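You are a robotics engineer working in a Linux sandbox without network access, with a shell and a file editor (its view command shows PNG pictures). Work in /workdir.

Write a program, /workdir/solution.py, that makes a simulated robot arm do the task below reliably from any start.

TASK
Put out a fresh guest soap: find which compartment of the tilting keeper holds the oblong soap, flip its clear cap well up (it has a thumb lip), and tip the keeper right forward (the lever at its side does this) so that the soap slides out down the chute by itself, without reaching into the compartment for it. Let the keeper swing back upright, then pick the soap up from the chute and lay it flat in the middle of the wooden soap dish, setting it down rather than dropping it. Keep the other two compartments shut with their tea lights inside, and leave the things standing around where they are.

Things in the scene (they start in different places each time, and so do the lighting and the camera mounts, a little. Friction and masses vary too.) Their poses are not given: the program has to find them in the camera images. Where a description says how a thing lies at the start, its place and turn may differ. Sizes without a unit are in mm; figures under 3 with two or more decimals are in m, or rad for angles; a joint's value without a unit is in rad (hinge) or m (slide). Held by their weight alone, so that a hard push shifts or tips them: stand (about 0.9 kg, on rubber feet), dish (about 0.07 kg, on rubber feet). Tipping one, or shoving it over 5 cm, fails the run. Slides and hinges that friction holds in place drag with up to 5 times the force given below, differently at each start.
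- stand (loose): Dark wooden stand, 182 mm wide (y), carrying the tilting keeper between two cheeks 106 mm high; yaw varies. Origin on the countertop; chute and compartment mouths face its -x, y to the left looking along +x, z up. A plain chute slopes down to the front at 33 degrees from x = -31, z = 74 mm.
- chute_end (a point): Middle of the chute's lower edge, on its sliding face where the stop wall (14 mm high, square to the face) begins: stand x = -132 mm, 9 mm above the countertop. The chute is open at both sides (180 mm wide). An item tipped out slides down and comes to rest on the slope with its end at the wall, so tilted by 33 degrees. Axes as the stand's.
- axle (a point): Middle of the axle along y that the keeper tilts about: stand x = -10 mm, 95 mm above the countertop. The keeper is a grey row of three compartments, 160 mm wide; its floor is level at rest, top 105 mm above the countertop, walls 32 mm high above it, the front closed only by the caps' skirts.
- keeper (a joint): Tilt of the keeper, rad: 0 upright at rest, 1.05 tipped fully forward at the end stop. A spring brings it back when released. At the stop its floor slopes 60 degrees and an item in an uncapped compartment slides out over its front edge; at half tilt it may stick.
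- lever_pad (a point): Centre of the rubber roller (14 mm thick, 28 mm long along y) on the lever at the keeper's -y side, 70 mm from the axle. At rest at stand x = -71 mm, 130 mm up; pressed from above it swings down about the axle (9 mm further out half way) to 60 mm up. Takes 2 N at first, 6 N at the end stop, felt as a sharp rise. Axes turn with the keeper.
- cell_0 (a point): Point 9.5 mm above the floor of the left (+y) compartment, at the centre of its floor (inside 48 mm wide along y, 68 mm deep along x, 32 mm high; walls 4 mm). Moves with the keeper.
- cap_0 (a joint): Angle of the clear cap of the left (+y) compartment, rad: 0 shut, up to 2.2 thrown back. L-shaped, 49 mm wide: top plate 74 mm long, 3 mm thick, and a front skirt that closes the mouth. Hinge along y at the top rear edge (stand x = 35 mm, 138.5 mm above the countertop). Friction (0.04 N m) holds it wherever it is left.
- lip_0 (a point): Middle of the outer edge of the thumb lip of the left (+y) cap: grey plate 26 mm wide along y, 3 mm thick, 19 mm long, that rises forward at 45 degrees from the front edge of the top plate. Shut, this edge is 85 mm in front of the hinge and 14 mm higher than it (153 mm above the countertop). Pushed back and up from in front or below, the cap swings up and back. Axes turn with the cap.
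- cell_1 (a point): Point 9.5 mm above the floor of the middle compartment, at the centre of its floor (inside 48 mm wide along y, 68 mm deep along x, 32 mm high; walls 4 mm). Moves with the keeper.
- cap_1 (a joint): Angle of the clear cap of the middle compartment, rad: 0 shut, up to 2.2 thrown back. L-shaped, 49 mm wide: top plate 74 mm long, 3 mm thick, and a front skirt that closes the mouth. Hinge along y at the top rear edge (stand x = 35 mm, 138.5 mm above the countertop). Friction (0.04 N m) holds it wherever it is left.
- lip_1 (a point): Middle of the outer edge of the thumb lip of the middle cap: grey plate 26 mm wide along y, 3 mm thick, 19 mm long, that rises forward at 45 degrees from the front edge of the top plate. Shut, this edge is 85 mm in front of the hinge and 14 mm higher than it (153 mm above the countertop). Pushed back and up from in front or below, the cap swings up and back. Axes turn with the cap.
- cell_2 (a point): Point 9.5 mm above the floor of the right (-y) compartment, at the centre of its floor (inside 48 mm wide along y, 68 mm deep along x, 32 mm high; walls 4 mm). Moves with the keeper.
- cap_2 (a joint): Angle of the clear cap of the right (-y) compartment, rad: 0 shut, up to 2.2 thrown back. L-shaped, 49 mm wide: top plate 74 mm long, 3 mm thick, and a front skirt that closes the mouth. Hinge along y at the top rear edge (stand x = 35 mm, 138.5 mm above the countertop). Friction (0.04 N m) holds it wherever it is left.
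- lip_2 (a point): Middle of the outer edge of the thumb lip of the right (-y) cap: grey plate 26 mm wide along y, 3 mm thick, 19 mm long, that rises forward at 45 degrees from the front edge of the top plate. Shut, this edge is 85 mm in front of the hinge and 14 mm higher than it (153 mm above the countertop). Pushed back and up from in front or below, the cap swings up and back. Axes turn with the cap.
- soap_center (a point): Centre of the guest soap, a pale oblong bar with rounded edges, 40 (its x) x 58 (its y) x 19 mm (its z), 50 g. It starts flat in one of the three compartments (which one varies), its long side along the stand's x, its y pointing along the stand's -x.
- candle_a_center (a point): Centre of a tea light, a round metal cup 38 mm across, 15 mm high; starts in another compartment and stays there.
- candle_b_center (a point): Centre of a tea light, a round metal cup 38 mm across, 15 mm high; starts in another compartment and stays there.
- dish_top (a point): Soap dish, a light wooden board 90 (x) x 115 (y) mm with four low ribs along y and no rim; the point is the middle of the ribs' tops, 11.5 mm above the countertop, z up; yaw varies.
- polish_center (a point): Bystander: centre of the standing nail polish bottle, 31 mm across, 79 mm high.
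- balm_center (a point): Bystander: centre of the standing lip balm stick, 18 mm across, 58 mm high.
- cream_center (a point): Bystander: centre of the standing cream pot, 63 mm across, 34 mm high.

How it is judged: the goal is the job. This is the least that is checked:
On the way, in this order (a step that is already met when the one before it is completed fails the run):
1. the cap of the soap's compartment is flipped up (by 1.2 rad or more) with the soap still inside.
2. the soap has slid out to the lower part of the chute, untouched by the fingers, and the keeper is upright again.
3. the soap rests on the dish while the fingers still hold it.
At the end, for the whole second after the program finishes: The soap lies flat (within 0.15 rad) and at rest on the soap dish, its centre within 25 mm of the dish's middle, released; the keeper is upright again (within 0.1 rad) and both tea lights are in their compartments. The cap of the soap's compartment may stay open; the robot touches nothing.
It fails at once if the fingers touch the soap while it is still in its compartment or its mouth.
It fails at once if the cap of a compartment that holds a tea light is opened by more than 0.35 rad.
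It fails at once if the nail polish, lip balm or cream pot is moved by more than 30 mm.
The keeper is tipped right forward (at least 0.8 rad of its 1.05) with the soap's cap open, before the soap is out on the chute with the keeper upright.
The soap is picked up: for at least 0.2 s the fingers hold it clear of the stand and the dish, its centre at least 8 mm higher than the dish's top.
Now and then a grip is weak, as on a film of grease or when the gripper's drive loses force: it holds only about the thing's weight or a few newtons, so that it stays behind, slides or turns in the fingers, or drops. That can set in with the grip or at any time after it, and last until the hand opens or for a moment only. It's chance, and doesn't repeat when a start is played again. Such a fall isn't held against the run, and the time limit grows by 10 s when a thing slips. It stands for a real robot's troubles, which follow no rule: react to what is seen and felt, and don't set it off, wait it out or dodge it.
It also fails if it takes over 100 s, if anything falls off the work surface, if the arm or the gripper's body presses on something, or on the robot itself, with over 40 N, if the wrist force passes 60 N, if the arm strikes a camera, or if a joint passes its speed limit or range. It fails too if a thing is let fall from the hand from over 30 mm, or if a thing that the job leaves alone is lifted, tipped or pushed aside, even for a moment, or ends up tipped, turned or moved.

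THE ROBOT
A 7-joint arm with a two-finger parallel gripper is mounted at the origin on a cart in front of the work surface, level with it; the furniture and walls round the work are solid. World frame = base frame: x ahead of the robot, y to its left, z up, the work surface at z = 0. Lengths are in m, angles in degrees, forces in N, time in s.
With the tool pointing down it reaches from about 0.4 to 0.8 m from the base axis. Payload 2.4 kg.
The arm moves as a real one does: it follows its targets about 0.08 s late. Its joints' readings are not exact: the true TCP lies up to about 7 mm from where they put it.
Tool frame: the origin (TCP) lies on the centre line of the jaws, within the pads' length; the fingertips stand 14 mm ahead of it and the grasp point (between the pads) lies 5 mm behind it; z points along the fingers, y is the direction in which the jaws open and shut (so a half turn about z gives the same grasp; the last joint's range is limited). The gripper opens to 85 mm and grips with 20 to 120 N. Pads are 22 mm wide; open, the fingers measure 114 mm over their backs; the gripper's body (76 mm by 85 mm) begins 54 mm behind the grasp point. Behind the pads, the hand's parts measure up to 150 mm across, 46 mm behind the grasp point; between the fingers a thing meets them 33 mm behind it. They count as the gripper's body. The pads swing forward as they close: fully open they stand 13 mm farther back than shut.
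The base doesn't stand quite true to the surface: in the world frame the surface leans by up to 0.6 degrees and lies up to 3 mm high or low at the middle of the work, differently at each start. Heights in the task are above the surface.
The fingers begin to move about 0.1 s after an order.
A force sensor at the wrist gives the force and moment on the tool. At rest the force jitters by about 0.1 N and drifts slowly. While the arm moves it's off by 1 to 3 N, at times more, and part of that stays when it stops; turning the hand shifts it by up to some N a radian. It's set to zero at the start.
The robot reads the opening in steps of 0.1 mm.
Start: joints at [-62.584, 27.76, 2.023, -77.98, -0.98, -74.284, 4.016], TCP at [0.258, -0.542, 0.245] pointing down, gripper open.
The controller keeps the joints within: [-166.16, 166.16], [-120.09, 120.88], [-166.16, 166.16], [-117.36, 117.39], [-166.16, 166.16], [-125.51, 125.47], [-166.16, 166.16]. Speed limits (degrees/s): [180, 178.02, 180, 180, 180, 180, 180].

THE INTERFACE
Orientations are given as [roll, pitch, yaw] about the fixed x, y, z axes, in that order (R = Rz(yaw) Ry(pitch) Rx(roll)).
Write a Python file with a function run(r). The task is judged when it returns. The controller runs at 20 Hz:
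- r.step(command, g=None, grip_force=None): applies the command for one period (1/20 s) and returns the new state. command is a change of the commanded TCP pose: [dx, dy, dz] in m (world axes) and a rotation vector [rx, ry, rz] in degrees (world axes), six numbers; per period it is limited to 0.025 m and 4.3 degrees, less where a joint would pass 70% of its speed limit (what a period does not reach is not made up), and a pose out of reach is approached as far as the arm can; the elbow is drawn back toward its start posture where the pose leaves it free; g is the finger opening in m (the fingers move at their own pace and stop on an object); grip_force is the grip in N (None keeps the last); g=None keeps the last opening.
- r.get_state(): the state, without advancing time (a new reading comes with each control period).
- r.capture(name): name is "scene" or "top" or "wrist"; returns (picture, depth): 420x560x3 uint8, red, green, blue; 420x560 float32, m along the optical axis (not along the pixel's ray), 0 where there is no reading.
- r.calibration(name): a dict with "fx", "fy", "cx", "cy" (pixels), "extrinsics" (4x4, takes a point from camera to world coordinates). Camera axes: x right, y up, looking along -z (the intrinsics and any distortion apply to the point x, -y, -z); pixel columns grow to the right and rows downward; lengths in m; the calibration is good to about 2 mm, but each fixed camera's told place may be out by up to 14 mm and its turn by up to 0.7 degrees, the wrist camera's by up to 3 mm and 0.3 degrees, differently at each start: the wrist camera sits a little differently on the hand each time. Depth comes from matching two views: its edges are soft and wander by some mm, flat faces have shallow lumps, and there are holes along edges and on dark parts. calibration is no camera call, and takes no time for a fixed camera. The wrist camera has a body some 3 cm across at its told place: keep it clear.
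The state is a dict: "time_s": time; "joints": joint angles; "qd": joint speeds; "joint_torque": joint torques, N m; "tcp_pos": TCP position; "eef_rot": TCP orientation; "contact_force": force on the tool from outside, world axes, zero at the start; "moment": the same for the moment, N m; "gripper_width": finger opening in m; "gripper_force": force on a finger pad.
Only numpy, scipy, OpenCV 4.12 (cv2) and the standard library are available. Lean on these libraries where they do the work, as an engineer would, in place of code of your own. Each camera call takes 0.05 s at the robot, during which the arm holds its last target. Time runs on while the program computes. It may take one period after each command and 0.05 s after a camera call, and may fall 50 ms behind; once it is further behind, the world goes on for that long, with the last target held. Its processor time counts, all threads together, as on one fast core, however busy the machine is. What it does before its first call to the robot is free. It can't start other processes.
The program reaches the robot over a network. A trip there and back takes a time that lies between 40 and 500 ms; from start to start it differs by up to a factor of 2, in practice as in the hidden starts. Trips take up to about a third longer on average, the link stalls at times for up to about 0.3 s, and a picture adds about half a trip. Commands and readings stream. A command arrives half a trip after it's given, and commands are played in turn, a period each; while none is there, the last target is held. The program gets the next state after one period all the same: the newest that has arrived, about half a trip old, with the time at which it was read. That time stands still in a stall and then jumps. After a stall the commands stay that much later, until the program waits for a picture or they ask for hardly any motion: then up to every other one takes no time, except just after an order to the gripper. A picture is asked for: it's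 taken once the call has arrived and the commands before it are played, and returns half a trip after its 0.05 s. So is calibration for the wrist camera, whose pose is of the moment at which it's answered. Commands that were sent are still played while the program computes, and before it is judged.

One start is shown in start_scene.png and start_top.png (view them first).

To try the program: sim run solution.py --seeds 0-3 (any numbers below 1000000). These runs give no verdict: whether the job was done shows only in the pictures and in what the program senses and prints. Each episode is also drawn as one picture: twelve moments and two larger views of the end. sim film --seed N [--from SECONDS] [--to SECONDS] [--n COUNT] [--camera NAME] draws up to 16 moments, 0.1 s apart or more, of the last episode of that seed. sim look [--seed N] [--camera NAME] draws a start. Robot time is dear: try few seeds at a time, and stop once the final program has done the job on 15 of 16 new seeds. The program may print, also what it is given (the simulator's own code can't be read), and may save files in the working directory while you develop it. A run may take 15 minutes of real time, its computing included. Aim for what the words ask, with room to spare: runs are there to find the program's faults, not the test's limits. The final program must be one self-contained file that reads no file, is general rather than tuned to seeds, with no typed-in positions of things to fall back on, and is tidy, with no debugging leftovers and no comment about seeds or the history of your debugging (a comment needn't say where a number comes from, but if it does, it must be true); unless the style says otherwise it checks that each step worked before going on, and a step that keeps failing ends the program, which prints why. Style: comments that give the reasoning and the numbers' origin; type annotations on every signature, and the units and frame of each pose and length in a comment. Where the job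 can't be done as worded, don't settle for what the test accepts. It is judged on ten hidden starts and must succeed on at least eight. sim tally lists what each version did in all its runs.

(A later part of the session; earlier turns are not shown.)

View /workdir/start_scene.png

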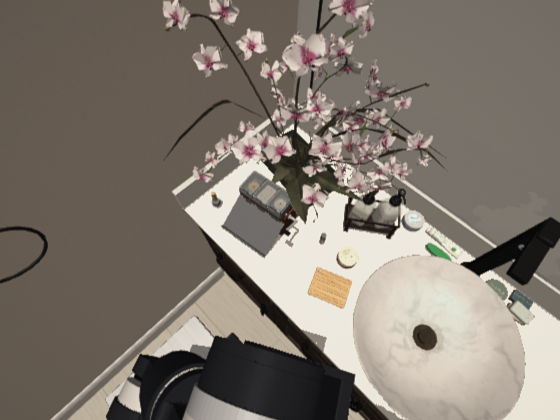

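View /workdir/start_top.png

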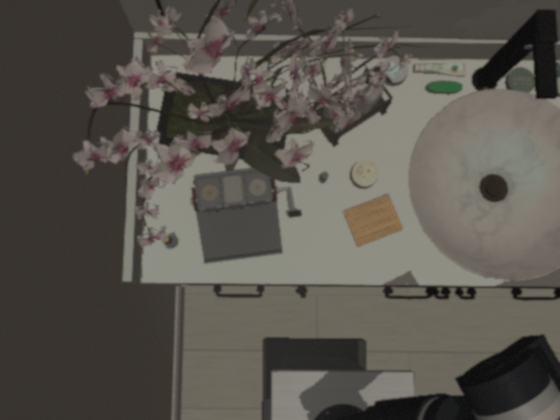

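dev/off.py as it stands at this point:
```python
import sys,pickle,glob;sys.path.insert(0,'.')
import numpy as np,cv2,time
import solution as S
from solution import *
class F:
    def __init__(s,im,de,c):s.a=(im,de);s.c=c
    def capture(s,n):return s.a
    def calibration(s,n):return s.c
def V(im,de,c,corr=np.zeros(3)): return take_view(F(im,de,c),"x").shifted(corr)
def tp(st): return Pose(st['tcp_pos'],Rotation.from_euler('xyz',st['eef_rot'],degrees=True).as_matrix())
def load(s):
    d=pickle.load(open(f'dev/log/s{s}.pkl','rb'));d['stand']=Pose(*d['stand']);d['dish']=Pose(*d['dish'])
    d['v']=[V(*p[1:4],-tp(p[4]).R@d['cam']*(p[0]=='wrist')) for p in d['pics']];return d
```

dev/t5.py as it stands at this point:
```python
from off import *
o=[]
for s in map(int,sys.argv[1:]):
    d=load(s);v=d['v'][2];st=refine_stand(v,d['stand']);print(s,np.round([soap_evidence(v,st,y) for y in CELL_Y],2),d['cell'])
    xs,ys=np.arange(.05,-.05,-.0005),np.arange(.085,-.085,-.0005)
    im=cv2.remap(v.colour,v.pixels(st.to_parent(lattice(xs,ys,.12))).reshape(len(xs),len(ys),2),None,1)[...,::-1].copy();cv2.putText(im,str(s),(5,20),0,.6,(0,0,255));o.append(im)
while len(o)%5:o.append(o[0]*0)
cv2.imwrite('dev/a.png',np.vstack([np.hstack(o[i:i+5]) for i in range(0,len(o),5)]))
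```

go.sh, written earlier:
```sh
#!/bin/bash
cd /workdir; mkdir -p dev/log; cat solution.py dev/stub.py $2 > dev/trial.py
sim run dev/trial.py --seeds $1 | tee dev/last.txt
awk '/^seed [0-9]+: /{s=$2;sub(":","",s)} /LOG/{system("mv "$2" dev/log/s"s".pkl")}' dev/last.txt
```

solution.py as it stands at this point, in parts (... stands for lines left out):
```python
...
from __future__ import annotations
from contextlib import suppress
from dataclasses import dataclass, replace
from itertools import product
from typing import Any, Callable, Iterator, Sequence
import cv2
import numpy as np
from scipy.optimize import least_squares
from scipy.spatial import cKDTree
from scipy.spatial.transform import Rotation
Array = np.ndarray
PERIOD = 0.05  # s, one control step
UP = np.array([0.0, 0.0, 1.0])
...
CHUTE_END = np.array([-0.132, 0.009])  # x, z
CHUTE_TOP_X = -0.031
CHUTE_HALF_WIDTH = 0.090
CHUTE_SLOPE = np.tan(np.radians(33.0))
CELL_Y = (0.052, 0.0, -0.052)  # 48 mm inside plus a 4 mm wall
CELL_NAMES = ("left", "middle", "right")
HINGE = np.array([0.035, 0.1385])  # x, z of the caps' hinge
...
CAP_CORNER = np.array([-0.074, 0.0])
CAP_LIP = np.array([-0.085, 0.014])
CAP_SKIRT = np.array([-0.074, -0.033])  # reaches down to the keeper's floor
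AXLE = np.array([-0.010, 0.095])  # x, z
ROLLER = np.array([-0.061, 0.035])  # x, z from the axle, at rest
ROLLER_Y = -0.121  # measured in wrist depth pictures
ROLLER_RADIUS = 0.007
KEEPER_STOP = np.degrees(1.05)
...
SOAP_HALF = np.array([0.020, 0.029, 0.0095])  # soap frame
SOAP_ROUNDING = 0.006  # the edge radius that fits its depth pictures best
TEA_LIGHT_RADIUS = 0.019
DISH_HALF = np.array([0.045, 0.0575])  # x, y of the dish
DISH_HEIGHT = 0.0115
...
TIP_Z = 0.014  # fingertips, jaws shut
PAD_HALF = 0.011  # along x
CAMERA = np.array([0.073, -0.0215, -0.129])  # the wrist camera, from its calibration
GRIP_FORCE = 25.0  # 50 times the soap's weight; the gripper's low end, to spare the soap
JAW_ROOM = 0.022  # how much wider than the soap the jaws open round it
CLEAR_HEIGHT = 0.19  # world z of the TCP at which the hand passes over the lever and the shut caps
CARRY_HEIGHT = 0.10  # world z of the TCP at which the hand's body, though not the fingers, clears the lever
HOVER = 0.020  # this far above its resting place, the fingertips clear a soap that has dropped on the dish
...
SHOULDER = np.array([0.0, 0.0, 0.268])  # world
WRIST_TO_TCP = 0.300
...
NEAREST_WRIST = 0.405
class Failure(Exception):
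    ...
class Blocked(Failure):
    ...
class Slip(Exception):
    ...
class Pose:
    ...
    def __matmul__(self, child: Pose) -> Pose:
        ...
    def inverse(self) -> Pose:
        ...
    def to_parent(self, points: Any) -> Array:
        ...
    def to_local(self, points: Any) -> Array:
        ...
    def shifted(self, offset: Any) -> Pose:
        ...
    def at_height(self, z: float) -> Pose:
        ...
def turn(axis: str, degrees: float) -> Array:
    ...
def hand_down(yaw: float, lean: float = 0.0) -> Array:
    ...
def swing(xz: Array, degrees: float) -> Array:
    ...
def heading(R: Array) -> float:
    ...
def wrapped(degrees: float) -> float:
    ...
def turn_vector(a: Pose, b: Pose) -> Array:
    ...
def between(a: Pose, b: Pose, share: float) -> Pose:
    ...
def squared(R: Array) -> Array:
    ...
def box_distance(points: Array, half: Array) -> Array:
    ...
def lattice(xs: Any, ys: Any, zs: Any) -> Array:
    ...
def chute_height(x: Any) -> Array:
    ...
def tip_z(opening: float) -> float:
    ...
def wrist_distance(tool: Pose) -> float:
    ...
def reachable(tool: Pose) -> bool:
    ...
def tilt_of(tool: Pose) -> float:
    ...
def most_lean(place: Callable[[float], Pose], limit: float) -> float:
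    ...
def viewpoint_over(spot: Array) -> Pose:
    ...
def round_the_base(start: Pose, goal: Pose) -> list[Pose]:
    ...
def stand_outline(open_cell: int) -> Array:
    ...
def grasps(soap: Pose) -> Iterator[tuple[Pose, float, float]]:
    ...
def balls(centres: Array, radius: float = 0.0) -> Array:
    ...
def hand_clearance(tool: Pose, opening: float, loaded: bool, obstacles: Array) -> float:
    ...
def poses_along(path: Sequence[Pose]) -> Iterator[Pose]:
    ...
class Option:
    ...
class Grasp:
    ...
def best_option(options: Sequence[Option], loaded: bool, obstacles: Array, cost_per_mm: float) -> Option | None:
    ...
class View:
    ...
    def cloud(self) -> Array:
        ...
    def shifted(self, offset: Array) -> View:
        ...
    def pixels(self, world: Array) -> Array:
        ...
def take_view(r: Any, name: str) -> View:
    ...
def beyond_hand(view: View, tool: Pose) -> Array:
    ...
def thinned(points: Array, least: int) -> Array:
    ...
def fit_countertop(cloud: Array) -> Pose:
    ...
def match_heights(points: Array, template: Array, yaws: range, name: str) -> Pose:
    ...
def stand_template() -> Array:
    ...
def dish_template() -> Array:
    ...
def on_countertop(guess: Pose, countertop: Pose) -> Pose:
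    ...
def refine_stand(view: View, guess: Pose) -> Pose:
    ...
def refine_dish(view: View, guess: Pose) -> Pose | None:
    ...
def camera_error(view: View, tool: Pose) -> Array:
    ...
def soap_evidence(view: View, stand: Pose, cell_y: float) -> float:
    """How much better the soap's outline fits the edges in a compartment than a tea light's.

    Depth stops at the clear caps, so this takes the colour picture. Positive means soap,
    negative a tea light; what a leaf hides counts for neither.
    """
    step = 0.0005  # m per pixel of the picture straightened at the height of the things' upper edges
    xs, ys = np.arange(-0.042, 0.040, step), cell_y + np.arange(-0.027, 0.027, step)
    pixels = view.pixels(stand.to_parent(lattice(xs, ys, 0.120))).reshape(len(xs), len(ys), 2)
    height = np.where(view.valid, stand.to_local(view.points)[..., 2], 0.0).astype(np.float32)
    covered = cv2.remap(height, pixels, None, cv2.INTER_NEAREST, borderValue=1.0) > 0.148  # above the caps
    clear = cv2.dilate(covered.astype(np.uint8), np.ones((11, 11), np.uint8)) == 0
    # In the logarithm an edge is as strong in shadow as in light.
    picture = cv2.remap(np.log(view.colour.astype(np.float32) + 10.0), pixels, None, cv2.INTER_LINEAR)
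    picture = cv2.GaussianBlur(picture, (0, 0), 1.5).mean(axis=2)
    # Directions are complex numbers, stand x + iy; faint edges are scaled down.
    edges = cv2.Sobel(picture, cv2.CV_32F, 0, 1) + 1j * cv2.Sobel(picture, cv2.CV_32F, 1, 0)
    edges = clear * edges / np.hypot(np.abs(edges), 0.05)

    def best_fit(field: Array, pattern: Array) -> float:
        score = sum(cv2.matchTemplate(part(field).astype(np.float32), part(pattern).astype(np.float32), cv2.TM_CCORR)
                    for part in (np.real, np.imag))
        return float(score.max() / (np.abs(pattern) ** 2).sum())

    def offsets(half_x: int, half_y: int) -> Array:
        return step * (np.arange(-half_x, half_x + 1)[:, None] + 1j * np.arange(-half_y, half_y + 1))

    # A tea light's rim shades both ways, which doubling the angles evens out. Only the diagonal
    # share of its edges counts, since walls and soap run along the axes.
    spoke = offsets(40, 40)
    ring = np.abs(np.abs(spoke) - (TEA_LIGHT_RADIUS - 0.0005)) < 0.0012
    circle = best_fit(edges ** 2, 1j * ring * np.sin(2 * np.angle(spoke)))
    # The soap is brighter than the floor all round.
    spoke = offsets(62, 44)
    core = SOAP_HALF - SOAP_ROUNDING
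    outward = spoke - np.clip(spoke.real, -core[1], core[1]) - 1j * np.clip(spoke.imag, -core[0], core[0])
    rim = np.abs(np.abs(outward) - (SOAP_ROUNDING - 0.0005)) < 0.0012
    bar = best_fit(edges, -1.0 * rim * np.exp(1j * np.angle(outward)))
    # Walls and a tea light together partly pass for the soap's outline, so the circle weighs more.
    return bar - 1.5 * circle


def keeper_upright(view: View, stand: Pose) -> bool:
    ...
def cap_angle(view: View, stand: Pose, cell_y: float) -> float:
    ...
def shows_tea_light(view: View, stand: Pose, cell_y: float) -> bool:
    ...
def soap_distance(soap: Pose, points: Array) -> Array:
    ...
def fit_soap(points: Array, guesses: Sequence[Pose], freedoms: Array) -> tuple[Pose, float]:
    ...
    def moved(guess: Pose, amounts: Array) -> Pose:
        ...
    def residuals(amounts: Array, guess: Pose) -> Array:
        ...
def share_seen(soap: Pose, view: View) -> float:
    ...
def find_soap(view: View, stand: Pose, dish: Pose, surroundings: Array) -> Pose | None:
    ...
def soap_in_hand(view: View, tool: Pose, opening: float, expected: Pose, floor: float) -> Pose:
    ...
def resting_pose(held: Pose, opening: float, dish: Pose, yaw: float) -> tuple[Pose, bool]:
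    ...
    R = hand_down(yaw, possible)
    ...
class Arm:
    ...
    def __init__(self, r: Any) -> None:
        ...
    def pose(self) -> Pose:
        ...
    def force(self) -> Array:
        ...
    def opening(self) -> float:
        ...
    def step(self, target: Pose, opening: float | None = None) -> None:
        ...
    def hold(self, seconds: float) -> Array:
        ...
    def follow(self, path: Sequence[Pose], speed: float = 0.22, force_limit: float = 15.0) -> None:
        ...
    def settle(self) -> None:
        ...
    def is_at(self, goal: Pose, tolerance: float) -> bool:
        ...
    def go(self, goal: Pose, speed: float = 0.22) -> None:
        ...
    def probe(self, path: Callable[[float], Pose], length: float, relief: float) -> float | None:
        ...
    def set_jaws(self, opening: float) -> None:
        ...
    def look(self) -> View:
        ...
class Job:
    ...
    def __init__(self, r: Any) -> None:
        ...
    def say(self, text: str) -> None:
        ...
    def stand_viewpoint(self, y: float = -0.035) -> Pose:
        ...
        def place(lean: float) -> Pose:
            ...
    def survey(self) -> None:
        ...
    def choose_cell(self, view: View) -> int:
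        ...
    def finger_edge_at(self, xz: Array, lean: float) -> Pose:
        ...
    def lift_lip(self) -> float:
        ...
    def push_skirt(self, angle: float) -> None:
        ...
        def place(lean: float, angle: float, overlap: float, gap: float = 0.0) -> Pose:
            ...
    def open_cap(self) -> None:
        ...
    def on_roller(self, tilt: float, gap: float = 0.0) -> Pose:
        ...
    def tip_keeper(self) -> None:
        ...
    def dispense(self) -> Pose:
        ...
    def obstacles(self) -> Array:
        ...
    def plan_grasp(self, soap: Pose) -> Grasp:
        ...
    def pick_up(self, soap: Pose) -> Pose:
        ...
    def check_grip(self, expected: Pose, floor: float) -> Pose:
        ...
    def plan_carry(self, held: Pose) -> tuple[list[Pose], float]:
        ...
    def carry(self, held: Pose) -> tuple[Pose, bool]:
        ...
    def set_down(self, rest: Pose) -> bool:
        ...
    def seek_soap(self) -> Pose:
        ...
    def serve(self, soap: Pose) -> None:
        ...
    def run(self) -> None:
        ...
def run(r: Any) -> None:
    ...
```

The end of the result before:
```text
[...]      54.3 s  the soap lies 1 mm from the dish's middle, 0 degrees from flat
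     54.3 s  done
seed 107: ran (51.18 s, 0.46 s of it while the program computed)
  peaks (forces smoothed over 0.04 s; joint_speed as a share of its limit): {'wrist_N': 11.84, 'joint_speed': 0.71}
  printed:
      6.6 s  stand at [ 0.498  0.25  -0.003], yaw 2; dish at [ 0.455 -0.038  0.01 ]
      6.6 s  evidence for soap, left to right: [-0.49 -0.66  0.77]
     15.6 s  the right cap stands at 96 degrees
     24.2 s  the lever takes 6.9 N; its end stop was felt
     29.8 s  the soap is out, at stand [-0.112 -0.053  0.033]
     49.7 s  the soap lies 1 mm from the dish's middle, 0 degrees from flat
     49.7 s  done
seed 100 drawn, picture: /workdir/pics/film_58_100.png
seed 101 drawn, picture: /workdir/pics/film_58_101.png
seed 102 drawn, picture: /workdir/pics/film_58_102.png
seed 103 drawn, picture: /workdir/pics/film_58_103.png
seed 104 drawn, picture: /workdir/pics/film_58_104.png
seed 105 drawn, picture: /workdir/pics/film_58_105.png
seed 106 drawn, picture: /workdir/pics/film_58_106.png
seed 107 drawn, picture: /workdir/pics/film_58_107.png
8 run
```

```bash
cd /workdir; cat > dev/stop.py <<'E'

def _r(self): self.survey()
Job.run=_r
E
dev/go.sh 106 dev/stop.py | grep -E "evid"; cat > dev/t12.py <<'E'
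from off import *
d=load(106);o=[]
for v in d['v'][2:5]:
    st=d['stand'];xs,ys=np.arange(.05,-.05,-.00033),np.arange(.085,-.085,-.00033)
    px=v.pixels(st.to_parent(lattice(xs,ys,.12))).reshape(len(xs),len(ys),2)
    im=cv2.remap(v.colour,px,None,1)[...,::-1];h=cv2.remap(np.where(v.valid,st.to_local(v.points)[...,2],0).astype('f4'),px,None,0)
    o.append(np.vstack([cv2.convertScaleAbs(im,alpha=1.6),cv2.applyColorMap(np.clip((h-.13)/.04*255,0,255).astype('u1'),cv2.COLORMAP_TURBO)]))
cv2.imwrite('dev/a.png',np.hstack(o))
E
python3 dev/t12.py
```

View /workdir/dev/a.png

```text
      6.2 s  evidence for soap, left to right: [-0.37  0.08 -0.29]
      7.8 s  evidence for soap, left to right: [-0.31  0.12 -0.25]
      9.6 s  evidence for soap, left to right: [-0.29  0.11 -0.25]
```

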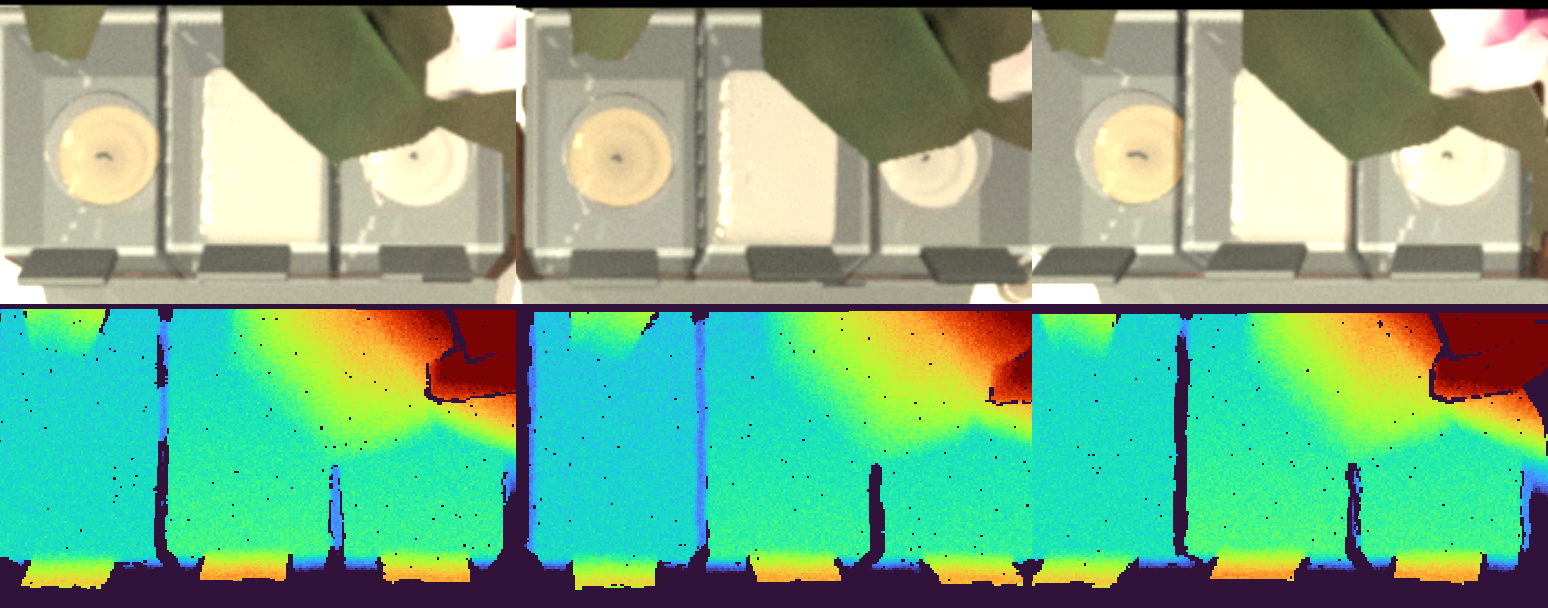

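```bash
cd /workdir; python3 dev/t5.py $(seq 0 16) 106 > dev/before.txt; python3 - <<'E'
s=open('solution.py').read()
i=s.index("    height = np.where(view.valid, stand.to_local(view.points)");j=s.index("    # Directions are complex")
s=s[:i]+'''    # In the logarithm an edge is as strong in shadow as in light.
    picture = cv2.remap(np.log(view.colour.astype(np.float32) + 10.0), pixels, None, cv2.INTER_LINEAR)
    picture = cv2.GaussianBlur(picture, (0, 0), 1.5)
    height = np.where(view.valid, stand.to_local(view.points)[..., 2], 0.0).astype(np.float32)
    above_caps = cv2.remap(height, pixels, None, cv2.INTER_NEAREST, borderValue=1.0) > 0.149
    # A leaf level with the caps shows only by being darker and less blue than the grey keeper.
    tint = picture - np.percentile(picture[~above_caps], 60, axis=0) if not above_caps.all() else picture
    leafy = (tint[..., 1] < -0.25) & (tint[..., 2] - tint[..., 1] < -0.12)
    clear = cv2.dilate((above_caps | leafy).astype(np.uint8), np.ones((11, 11), np.uint8)) == 0
    picture = picture.mean(axis=2)
'''+s[j:]
s=s.replace('''    tint = picture - np.percentile(picture[~above_caps], 60, axis=0) if not above_caps.all() else picture
''','''    tint = picture - np.percentile(picture, 60, axis=(0, 1))
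''')
open('solution.py','w').write(s)
E
python3 dev/t5.py $(seq 0 16) 106 | paste dev/before.txt -
```

View /workdir/dev/a.png

```text
0 [-0.53  0.62 -0.27] 1	0 [-0.57  0.73 -0.32] 1
1 [-0.33 -0.25  0.52] 2	1 [-0.33 -0.22  0.69] 2
2 [-0.43 -0.43  0.74] 2	2 [-0.42 -0.39  0.74] 2
3 [-0.28 -0.72  0.66] 2	3 [-0.28 -0.68  0.58] 2
4 [ 0.78 -0.6  -0.62] 0	4 [ 0.79 -0.6  -0.58] 0
5 [ 0.74 -0.75 -0.56] 0	5 [ 0.73 -0.72 -0.54] 0
6 [-0.35  0.76 -0.69] 1	6 [-0.35  0.76 -0.68] 1
7 [-0.58 -0.82  0.75] 2	7 [-0.58 -0.77  0.75] 2
8 [-0.41  0.78 -0.66] 1	8 [-0.39  0.78 -0.62] 1
9 [ 0.76 -0.64 -0.55] 0	9 [ 0.76 -0.64 -0.5 ] 0
10 [ 0.74 -0.56 -0.41] 0	10 [ 0.74 -0.55 -0.47] 0
11 [-0.33  0.73 -0.19] 1	11 [-0.33  0.73 -0.15] 1
12 [-0.17  0.8  -0.61] 1	12 [-0.17  0.8  -0.57] 1
13 [-0.52 -0.82  0.68] 2	13 [-0.48 -0.78  0.73] 2
14 [ 0.72 -0.49 -0.32] 0	14 [ 0.74 -0.46 -0.3 ] 0
15 [ 0.77 -0.75 -0.63] 0	15 [ 0.77 -0.73 -0.62] 0
16 [ 0.77 -0.42 -0.48] 0	16 [ 0.77 -0.38 -0.48] 0
106 [-0.37  0.08 -0.29] 1	106 [-0.32  0.38 -0.33] 1
```

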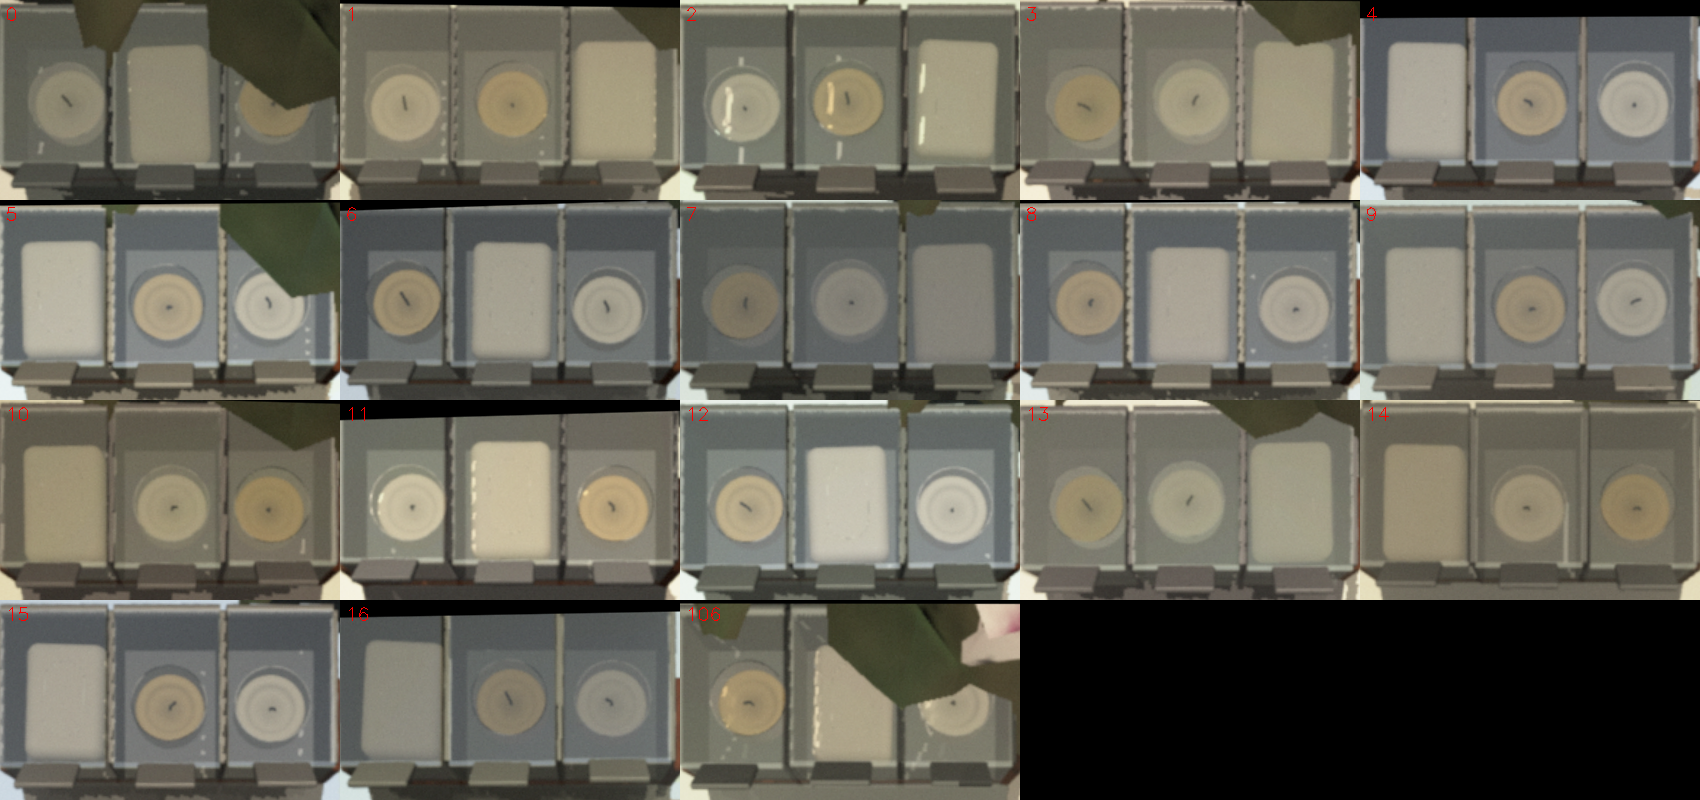

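```bash
cd /workdir; md5sum solution.py; sim run solution.py --seeds 200-207 | tee dev/f2.txt | grep -v -E "printed|drawn"
```

```text
62cdefb220e21184ce387ceed22db756  solution.py
seed 200: ran (54.43 s, 0.53 s of it while the program computed)
  peaks (forces smoothed over 0.04 s; joint_speed as a share of its limit): {'wrist_N': 12.97, 'joint_speed': 0.71}
      8.6 s  stand at [ 0.509  0.237 -0.001], yaw 7; dish at [ 0.518 -0.016  0.012]
      8.6 s  evidence for soap, left to right: [-0.43 -0.7   0.79]
     17.7 s  the right cap stands at 96 degrees
     26.8 s  the lever takes 6.6 N; its end stop was felt
     32.6 s  the soap is out, at stand [-0.112 -0.054  0.033]
     52.9 s  the soap lies 1 mm from the dish's middle, 0 degrees from flat
     52.9 s  done
seed 201: ran (53.12 s, 0.46 s of it while the program computed)
  peaks (forces smoothed over 0.04 s; joint_speed as a share of its limit): {'wrist_N': 13.48, 'joint_speed': 0.41}
      6.1 s  stand at [ 0.551  0.163 -0.006], yaw 12; dish at [ 0.415 -0.097  0.005]
      6.1 s  evidence for soap, left to right: [-0.32 -1.    0.6 ]
     15.4 s  the right cap stands at 96 degrees
     24.7 s  the lever takes 6.9 N; its end stop was felt
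     30.7 s  the soap is out, at stand [-0.112 -0.053  0.033]
     51.5 s  the soap lies 1 mm from the dish's middle, 1 degrees from flat
     51.5 s  done
seed 202: ran (51.63 s, 0.44 s of it while the program computed)
  peaks (forces smoothed over 0.04 s; joint_speed as a share of its limit): {'wrist_N': 12.17, 'joint_speed': 0.53}
      6.6 s  stand at [ 0.512  0.244 -0.004], yaw 1; dish at [ 0.482 -0.033  0.007]
      6.6 s  evidence for soap, left to right: [-0.18 -0.63  0.71]
     15.5 s  the right cap stands at 96 degrees
     24.9 s  the lever takes 6.4 N; its end stop was felt
     30.6 s  the soap is out, at stand [-0.112 -0.056  0.033]
     50.1 s  the soap lies 1 mm from the dish's middle, 0 degrees from flat
     50.1 s  done
seed 203: ran (56.49 s, 0.53 s of it while the program computed)
  peaks (forces smoothed over 0.04 s; joint_speed as a share of its limit): {'wrist_N': 14.48, 'joint_speed': 0.69}
      7.4 s  stand at [ 0.517  0.207 -0.001], yaw 16; dish at [ 0.497 -0.032  0.012]
      7.4 s  evidence for soap, left to right: [-0.18  0.7  -0.27]
     17.1 s  the middle cap stands at 96 degrees
     26.6 s  the lever takes 6.8 N; its end stop was felt
     32.7 s  the soap is out, at stand [-0.112 -0.006  0.033]
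     54.9 s  the soap lies 2 mm from the dish's middle, 0 degrees from flat
     54.9 s  done
seed 204: ran (59.69 s, 0.17 s of it while the program computed)
  peaks (forces smoothed over 0.04 s; joint_speed as a share of its limit): {'wrist_N': 12.51, 'joint_speed': 0.61}
      6.3 s  stand at [ 0.523  0.264 -0.001], yaw 13; dish at [0.425 0.032 0.011]
      6.3 s  evidence for soap, left to right: [-0.44  0.76 -0.62]
     15.3 s  the middle cap stands at 96 degrees
     23.9 s  the lever takes 6.8 N; its end stop was felt
     29.7 s  the soap is out, at stand [-0.112 -0.001  0.033]
     34.9 s  the soap slipped: the fingers have closed on nothing
     37.5 s  the soap lies 204 mm from the dish's middle, 33 degrees from flat
     58.1 s  the soap lies 1 mm from the dish's middle, 0 degrees from flat
     58.1 s  done
seed 205: ran (60.57 s, 0.32 s of it while the program computed)
  peaks (forces smoothed over 0.04 s; joint_speed as a share of its limit): {'wrist_N': 18.55, 'joint_speed': 0.71}
      7.5 s  stand at [ 0.518  0.197 -0.001], yaw 5; dish at [ 0.486 -0.047  0.011]
      7.5 s  evidence for soap, left to right: [ 0.79 -0.3  -0.44]
     16.9 s  the left cap stands at 96 degrees
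     27.7 s  the lever takes 6.4 N; its end stop was felt
     33.7 s  the soap is out, at stand [-0.112  0.048  0.033]
     59.0 s  the soap lies 1 mm from the dish's middle, 0 degrees from flat
     59.0 s  done
seed 206: ran (54.38 s, 0.32 s of it while the program computed)
  peaks (forces smoothed over 0.04 s; joint_speed as a share of its limit): {'wrist_N': 13.29, 'joint_speed': 0.35}
      7.3 s  stand at [ 0.558  0.23  -0.005], yaw 9; dish at [ 0.474 -0.035  0.007]
      7.3 s  evidence for soap, left to right: [ 0.61 -0.47 -0.18]
     16.9 s  the left cap stands at 96 degrees
     25.2 s  the lever takes 6.9 N; its end stop was felt
     31.4 s  the soap is out, at stand [-0.112  0.052  0.033]
     52.7 s  the soap lies 1 mm from the dish's middle, 0 degrees from flat
     52.7 s  done
seed 207: ran (54.62 s, 0.19 s of it while the program computed)
  peaks (forces smoothed over 0.04 s; joint_speed as a share of its limit): {'wrist_N': 11.01, 'joint_speed': 0.65}
      6.5 s  stand at [0.517 0.253 0.002], yaw 15; dish at [ 0.486 -0.052  0.014]
      6.5 s  evidence for soap, left to right: [ 0.69 -0.2  -0.39]
     15.5 s  the left cap stands at 96 degrees
     24.8 s  the lever takes 5.6 N; its end stop was felt
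     30.7 s  the soap is out, at stand [-0.112  0.048  0.033]
     53.1 s  the soap lies 1 mm from the dish's middle, 1 degrees from flat
     53.1 s  done
8 run
```

```bash
cd /workdir; sim run solution.py --seeds 208-215 | tee dev/f3.txt | grep -v -E "printed|drawn"; cat > dev/m.py <<'E'
import cv2,re,numpy as np
fs=re.findall(r'picture: (\S+)',open('dev/f2.txt').read()+open('dev/f3.txt').read());o=[]
for f in fs:
    im=cv2.imread(f);a=cv2.resize(im[675:,:600],(320,240));b=cv2.resize(im[790:1000,740:1020],(320,240))
    t=np.hstack([a,b]);cv2.putText(t,f.split('_')[-1][:3],(5,20),0,.7,(0,0,255),2);o.append(t)
while len(o)%3:o.append(o[0]*0)
cv2.imwrite('dev/a.png',np.vstack([np.hstack(o[i:i+3]) for i in range(0,len(o),3)]))
E
python3 dev/m.py; sim tally | tail -25; md5sum solution.py
```

View /workdir/dev/a.png

```text
seed 208: ran (52.98 s, 0.19 s of it while the program computed)
  peaks (forces smoothed over 0.04 s; joint_speed as a share of its limit): {'wrist_N': 12.49, 'joint_speed': 0.37}
      6.2 s  stand at [0.543 0.215 0.003], yaw 24; dish at [ 0.449 -0.06   0.014]
      6.2 s  evidence for soap, left to right: [-0.45 -0.42  0.43]
     15.3 s  the right cap stands at 96 degrees
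     25.8 s  the lever takes 4.8 N; its end stop was felt
     32.0 s  the soap is out, at stand [-0.112 -0.053  0.033]
     51.5 s  the soap lies 1 mm from the dish's middle, 0 degrees from flat
     51.5 s  done
seed 209: ran (55.72 s, 0.26 s of it while the program computed)
  peaks (forces smoothed over 0.04 s; joint_speed as a share of its limit): {'wrist_N': 16.5, 'joint_speed': 0.7}
      7.0 s  stand at [0.513 0.228 0.003], yaw 1; dish at [ 0.454 -0.049  0.016]
      7.0 s  evidence for soap, left to right: [ 0.73 -0.61 -0.52]
     16.6 s  the left cap stands at 96 degrees
     27.2 s  the lever takes 4.6 N; its end stop was felt
     33.1 s  the soap is out, at stand [-0.112  0.055  0.033]
     54.1 s  the soap lies 2 mm from the dish's middle, 0 degrees from flat
     54.1 s  done
seed 210: ran (56.45 s, 0.35 s of it while the program computed)
  peaks (forces smoothed over 0.04 s; joint_speed as a share of its limit): {'wrist_N': 12.29, 'joint_speed': 0.71}
      8.5 s  stand at [ 0.502  0.244 -0.002], yaw 4; dish at [ 0.464 -0.01   0.011]
      8.5 s  evidence for soap, left to right: [ 0.61 -0.42 -0.35]
     17.9 s  the left cap stands at 96 degrees
     26.7 s  the lever takes 6.2 N; its end stop was felt
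     32.7 s  the soap is out, at stand [-0.112  0.054  0.033]
     54.8 s  the soap lies 0 mm from the dish's middle, 0 degrees from flat
     54.8 s  done
seed 211: ran (59.08 s, 0.52 s of it while the program computed)
  peaks (forces smoothed over 0.04 s; joint_speed as a share of its limit): {'wrist_N': 11.79, 'joint_speed': 0.46}
      7.2 s  stand at [ 0.549  0.229 -0.002], yaw 17; dish at [ 0.538 -0.004  0.009]
      7.2 s  evidence for soap, left to right: [ 0.71 -0.24 -0.52]
     17.1 s  the left cap stands at 96 degrees
     26.0 s  the lever takes 6.0 N; its end stop was felt
     32.1 s  the soap is out, at stand [-0.111  0.056  0.033]
     57.5 s  the soap lies 2 mm from the dish's middle, 0 degrees from flat
     57.5 s  done
seed 212: ran (58.96 s, 0.38 s of it while the program computed)
  peaks (forces smoothed over 0.04 s; joint_speed as a share of its limit): {'wrist_N': 13.37, 'joint_speed': 0.56}
      8.1 s  stand at [0.514 0.264 0.001], yaw 15; dish at [ 0.468 -0.008  0.014]
      8.1 s  evidence for soap, left to right: [ 0.65 -0.53 -0.32]
     18.1 s  the left cap stands at 96 degrees
     28.0 s  the lever takes 6.2 N; its end stop was felt
     34.3 s  the soap is out, at stand [-0.111  0.049  0.034]
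     57.3 s  the soap lies 2 mm from the dish's middle, 0 degrees from flat
     57.3 s  done
seed 213: ran (59.47 s, 0.56 s of it while the program computed)
  peaks (forces smoothed over 0.04 s; joint_speed as a share of its limit): {'wrist_N': 13.13, 'joint_speed': 0.51}
      7.4 s  stand at [0.541 0.293 0.001], yaw 10; dish at [0.47  0.021 0.012]
      7.4 s  evidence for soap, left to right: [-0.45 -0.38  0.7 ]
     16.5 s  the right cap stands at 96 degrees
     25.1 s  the lever takes 5.8 N; its end stop was felt
     30.9 s  the soap is out, at stand [-0.112 -0.054  0.033]
     36.0 s  the soap slipped: the fingers have closed on nothing
     38.2 s  the soap lies 200 mm from the dish's middle, 33 degrees from flat
     57.9 s  the soap lies 0 mm from the dish's middle, 0 degrees from flat
     57.9 s  done
seed 214: ran (55.3 s, 0.39 s of it while the program computed)
  peaks (forces smoothed over 0.04 s; joint_speed as a share of its limit): {'wrist_N': 13.25, 'joint_speed': 0.57}
      6.2 s  stand at [ 0.527  0.193 -0.001], yaw 11; dish at [ 0.418 -0.031  0.01 ]
      6.2 s  evidence for soap, left to right: [-0.44 -0.43  0.75]
     15.6 s  the right cap stands at 96 degrees
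     26.1 s  the lever takes 6.2 N; its end stop was felt
     32.2 s  the soap is out, at stand [-0.112 -0.052  0.033]
     53.7 s  the soap lies 2 mm from the dish's middle, 0 degrees from flat
     53.7 s  done
seed 215: ran (53.82 s, 0.37 s of it while the program computed)
  peaks (forces smoothed over 0.04 s; joint_speed as a share of its limit): {'wrist_N': 12.18, 'joint_speed': 0.61}
      6.3 s  stand at [ 0.544  0.187 -0.004], yaw 10; dish at [ 0.455 -0.072  0.01 ]
      6.3 s  evidence for soap, left to right: [-0.12  0.47 -0.46]
     15.5 s  the middle cap stands at 96 degrees
     24.2 s  the lever takes 7.2 N; its end stop was felt
     30.0 s  the soap is out, at stand [-0.111  0.002  0.034]
     52.3 s  the soap lies 2 mm from the dish's middle, 0 degrees from flat
     52.3 s  done
8 run
version 1, dev/p0.py: 4 runs, on seeds 0-3; peak wrist force 0 N, highest fall 0 mm, largest shift of a thing to be left alone 0 mm
version 2, dev/p1.py: 1 runs, on seeds 0; peak wrist force 1 N, highest fall 0 mm, largest shift of a thing to be left alone 0 mm
version 3, dev/p0.py: 20 runs, on seeds 4-23; peak wrist force 0 N, highest fall 0 mm, largest shift of a thing to be left alone 0 mm
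version 4, dev/trial.py: 2 runs, on seeds 0-1; peak wrist force 4 N, highest fall 0 mm, largest shift of a thing to be left alone 0 mm
version 5, dev/trial.py: 2 runs, on seeds 0-1; peak wrist force 17 N, highest fall 12 mm, largest shift of a thing to be left alone 0 mm
version 6, dev/trial.py: 3 runs, on seeds 0-2; peak wrist force 15 N, highest fall 15 mm, largest shift of a thing to be left alone 0 mm
version 7, dev/trial.py: 8 runs, on seeds 2-9; peak wrist force 14 N, highest fall 17 mm, largest shift of a thing to be left alone 0 mm
version 8, dev/trial.py: 6 runs, on seeds 10-15; peak wrist force 18 N, highest fall 57 mm, largest shift of a thing to be left alone 0 mm
version 9, dev/trial.py: 4 runs, on seeds 11,13,15-16; peak wrist force 22 N, highest fall 57 mm, largest shift of a thing to be left alone 0 mm
version 10, solution.py: 8 runs, on seeds 100-107; peak wrist force 17 N, highest fall 16 mm, largest shift of a thing to be left alone 0 mm
version 11, dev/trial.py: 1 runs, on seeds 106; peak wrist force 2 N, highest fall 0 mm, largest shift of a thing to be left alone 0 mm
version 12, solution.py as it stands: 16 runs, on seeds 200-215; peak wrist force 19 N, highest fall 17 mm, largest shift of a thing to be left alone 0 mm
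62cdefb220e21184ce387ceed22db756  solution.py
```

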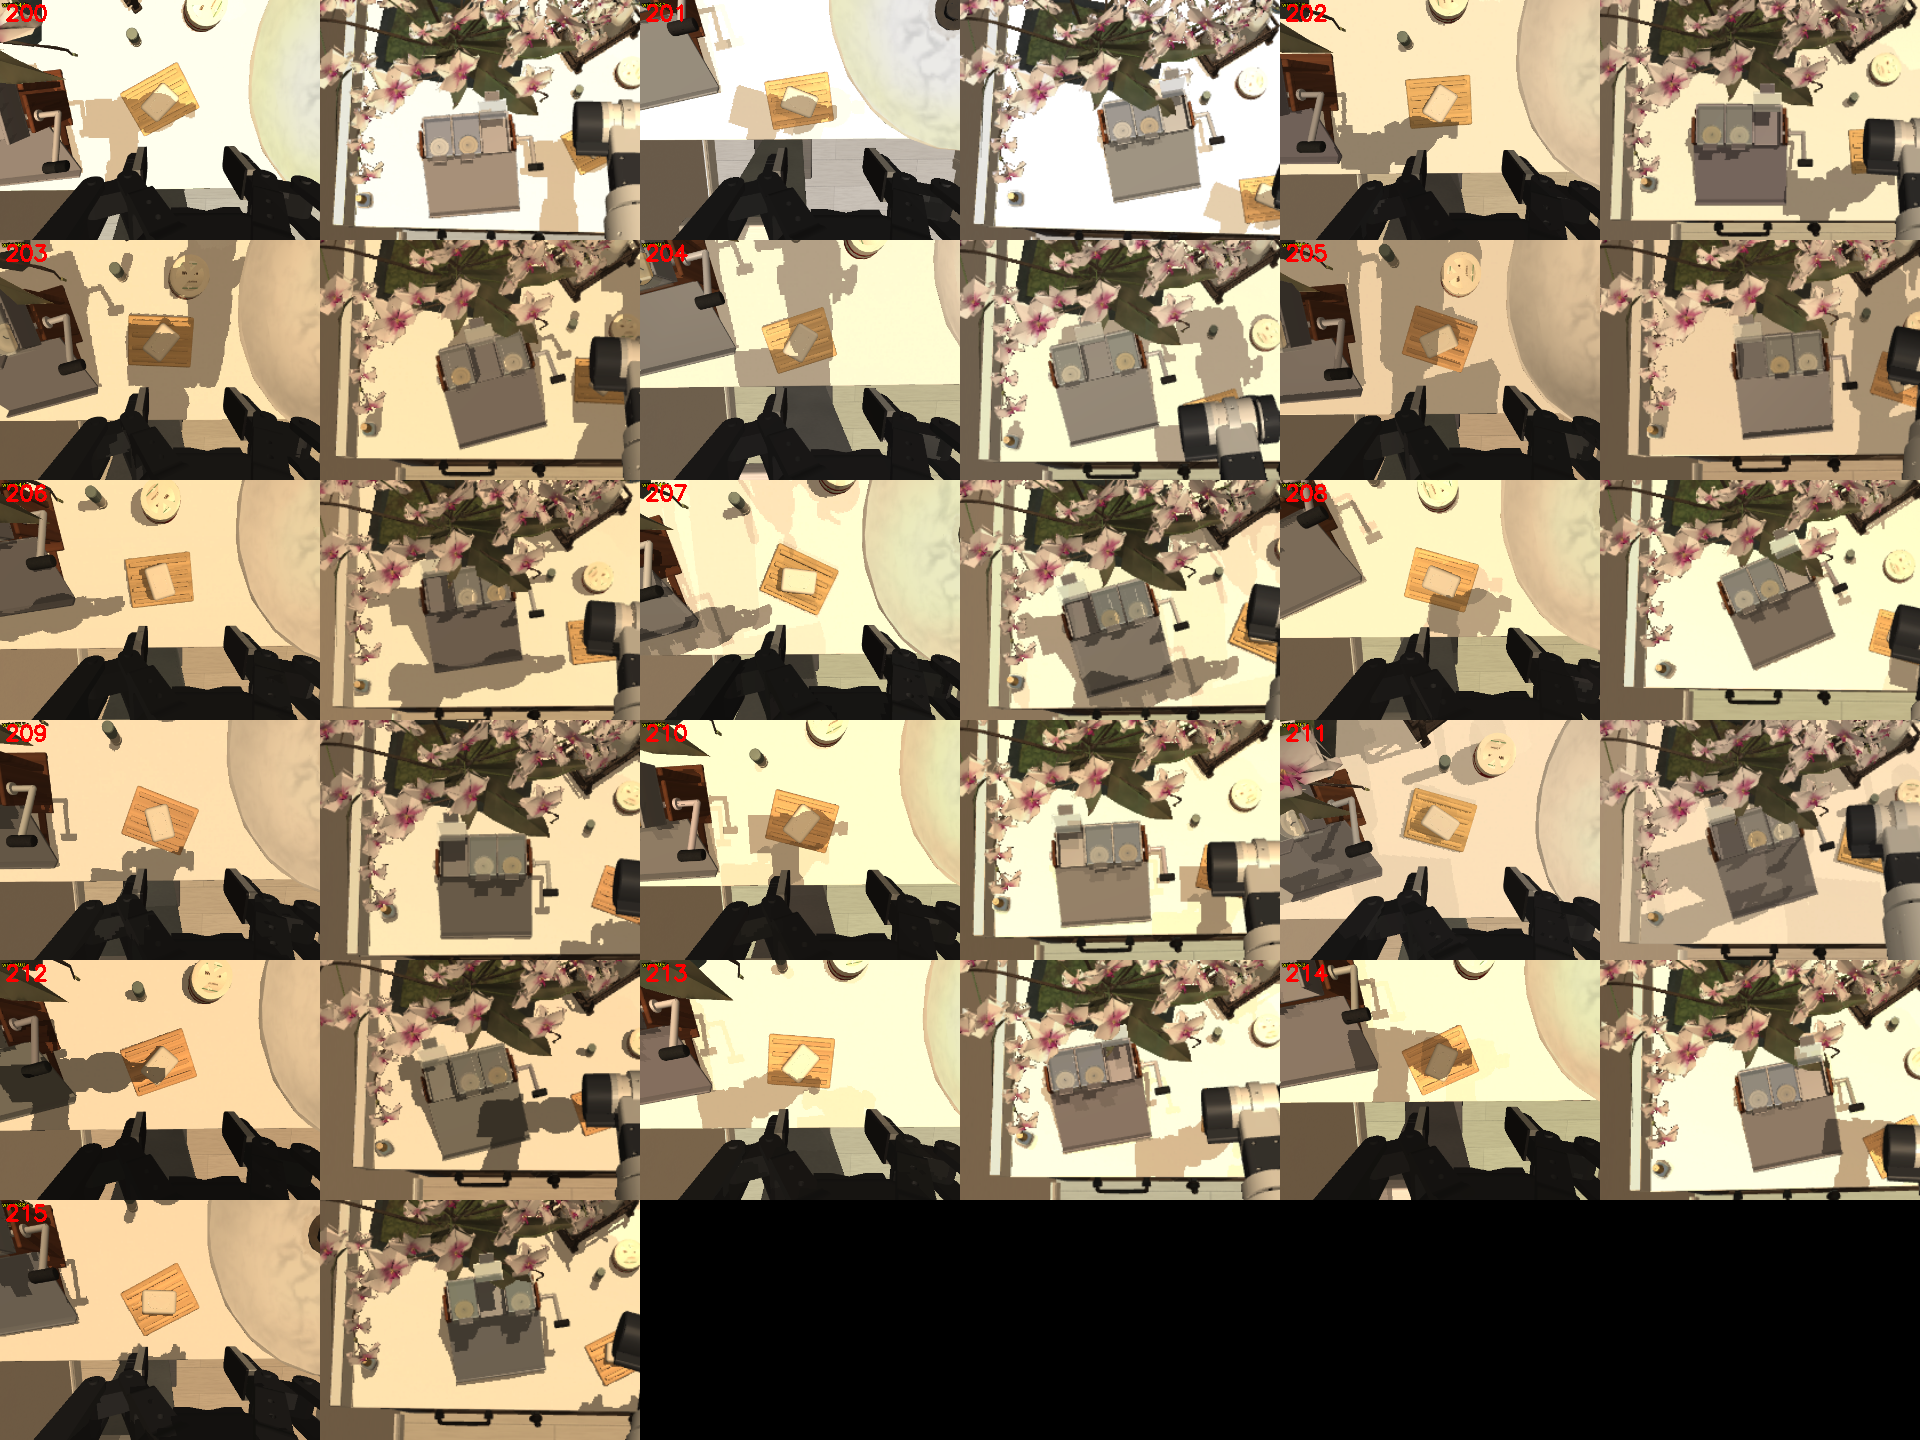

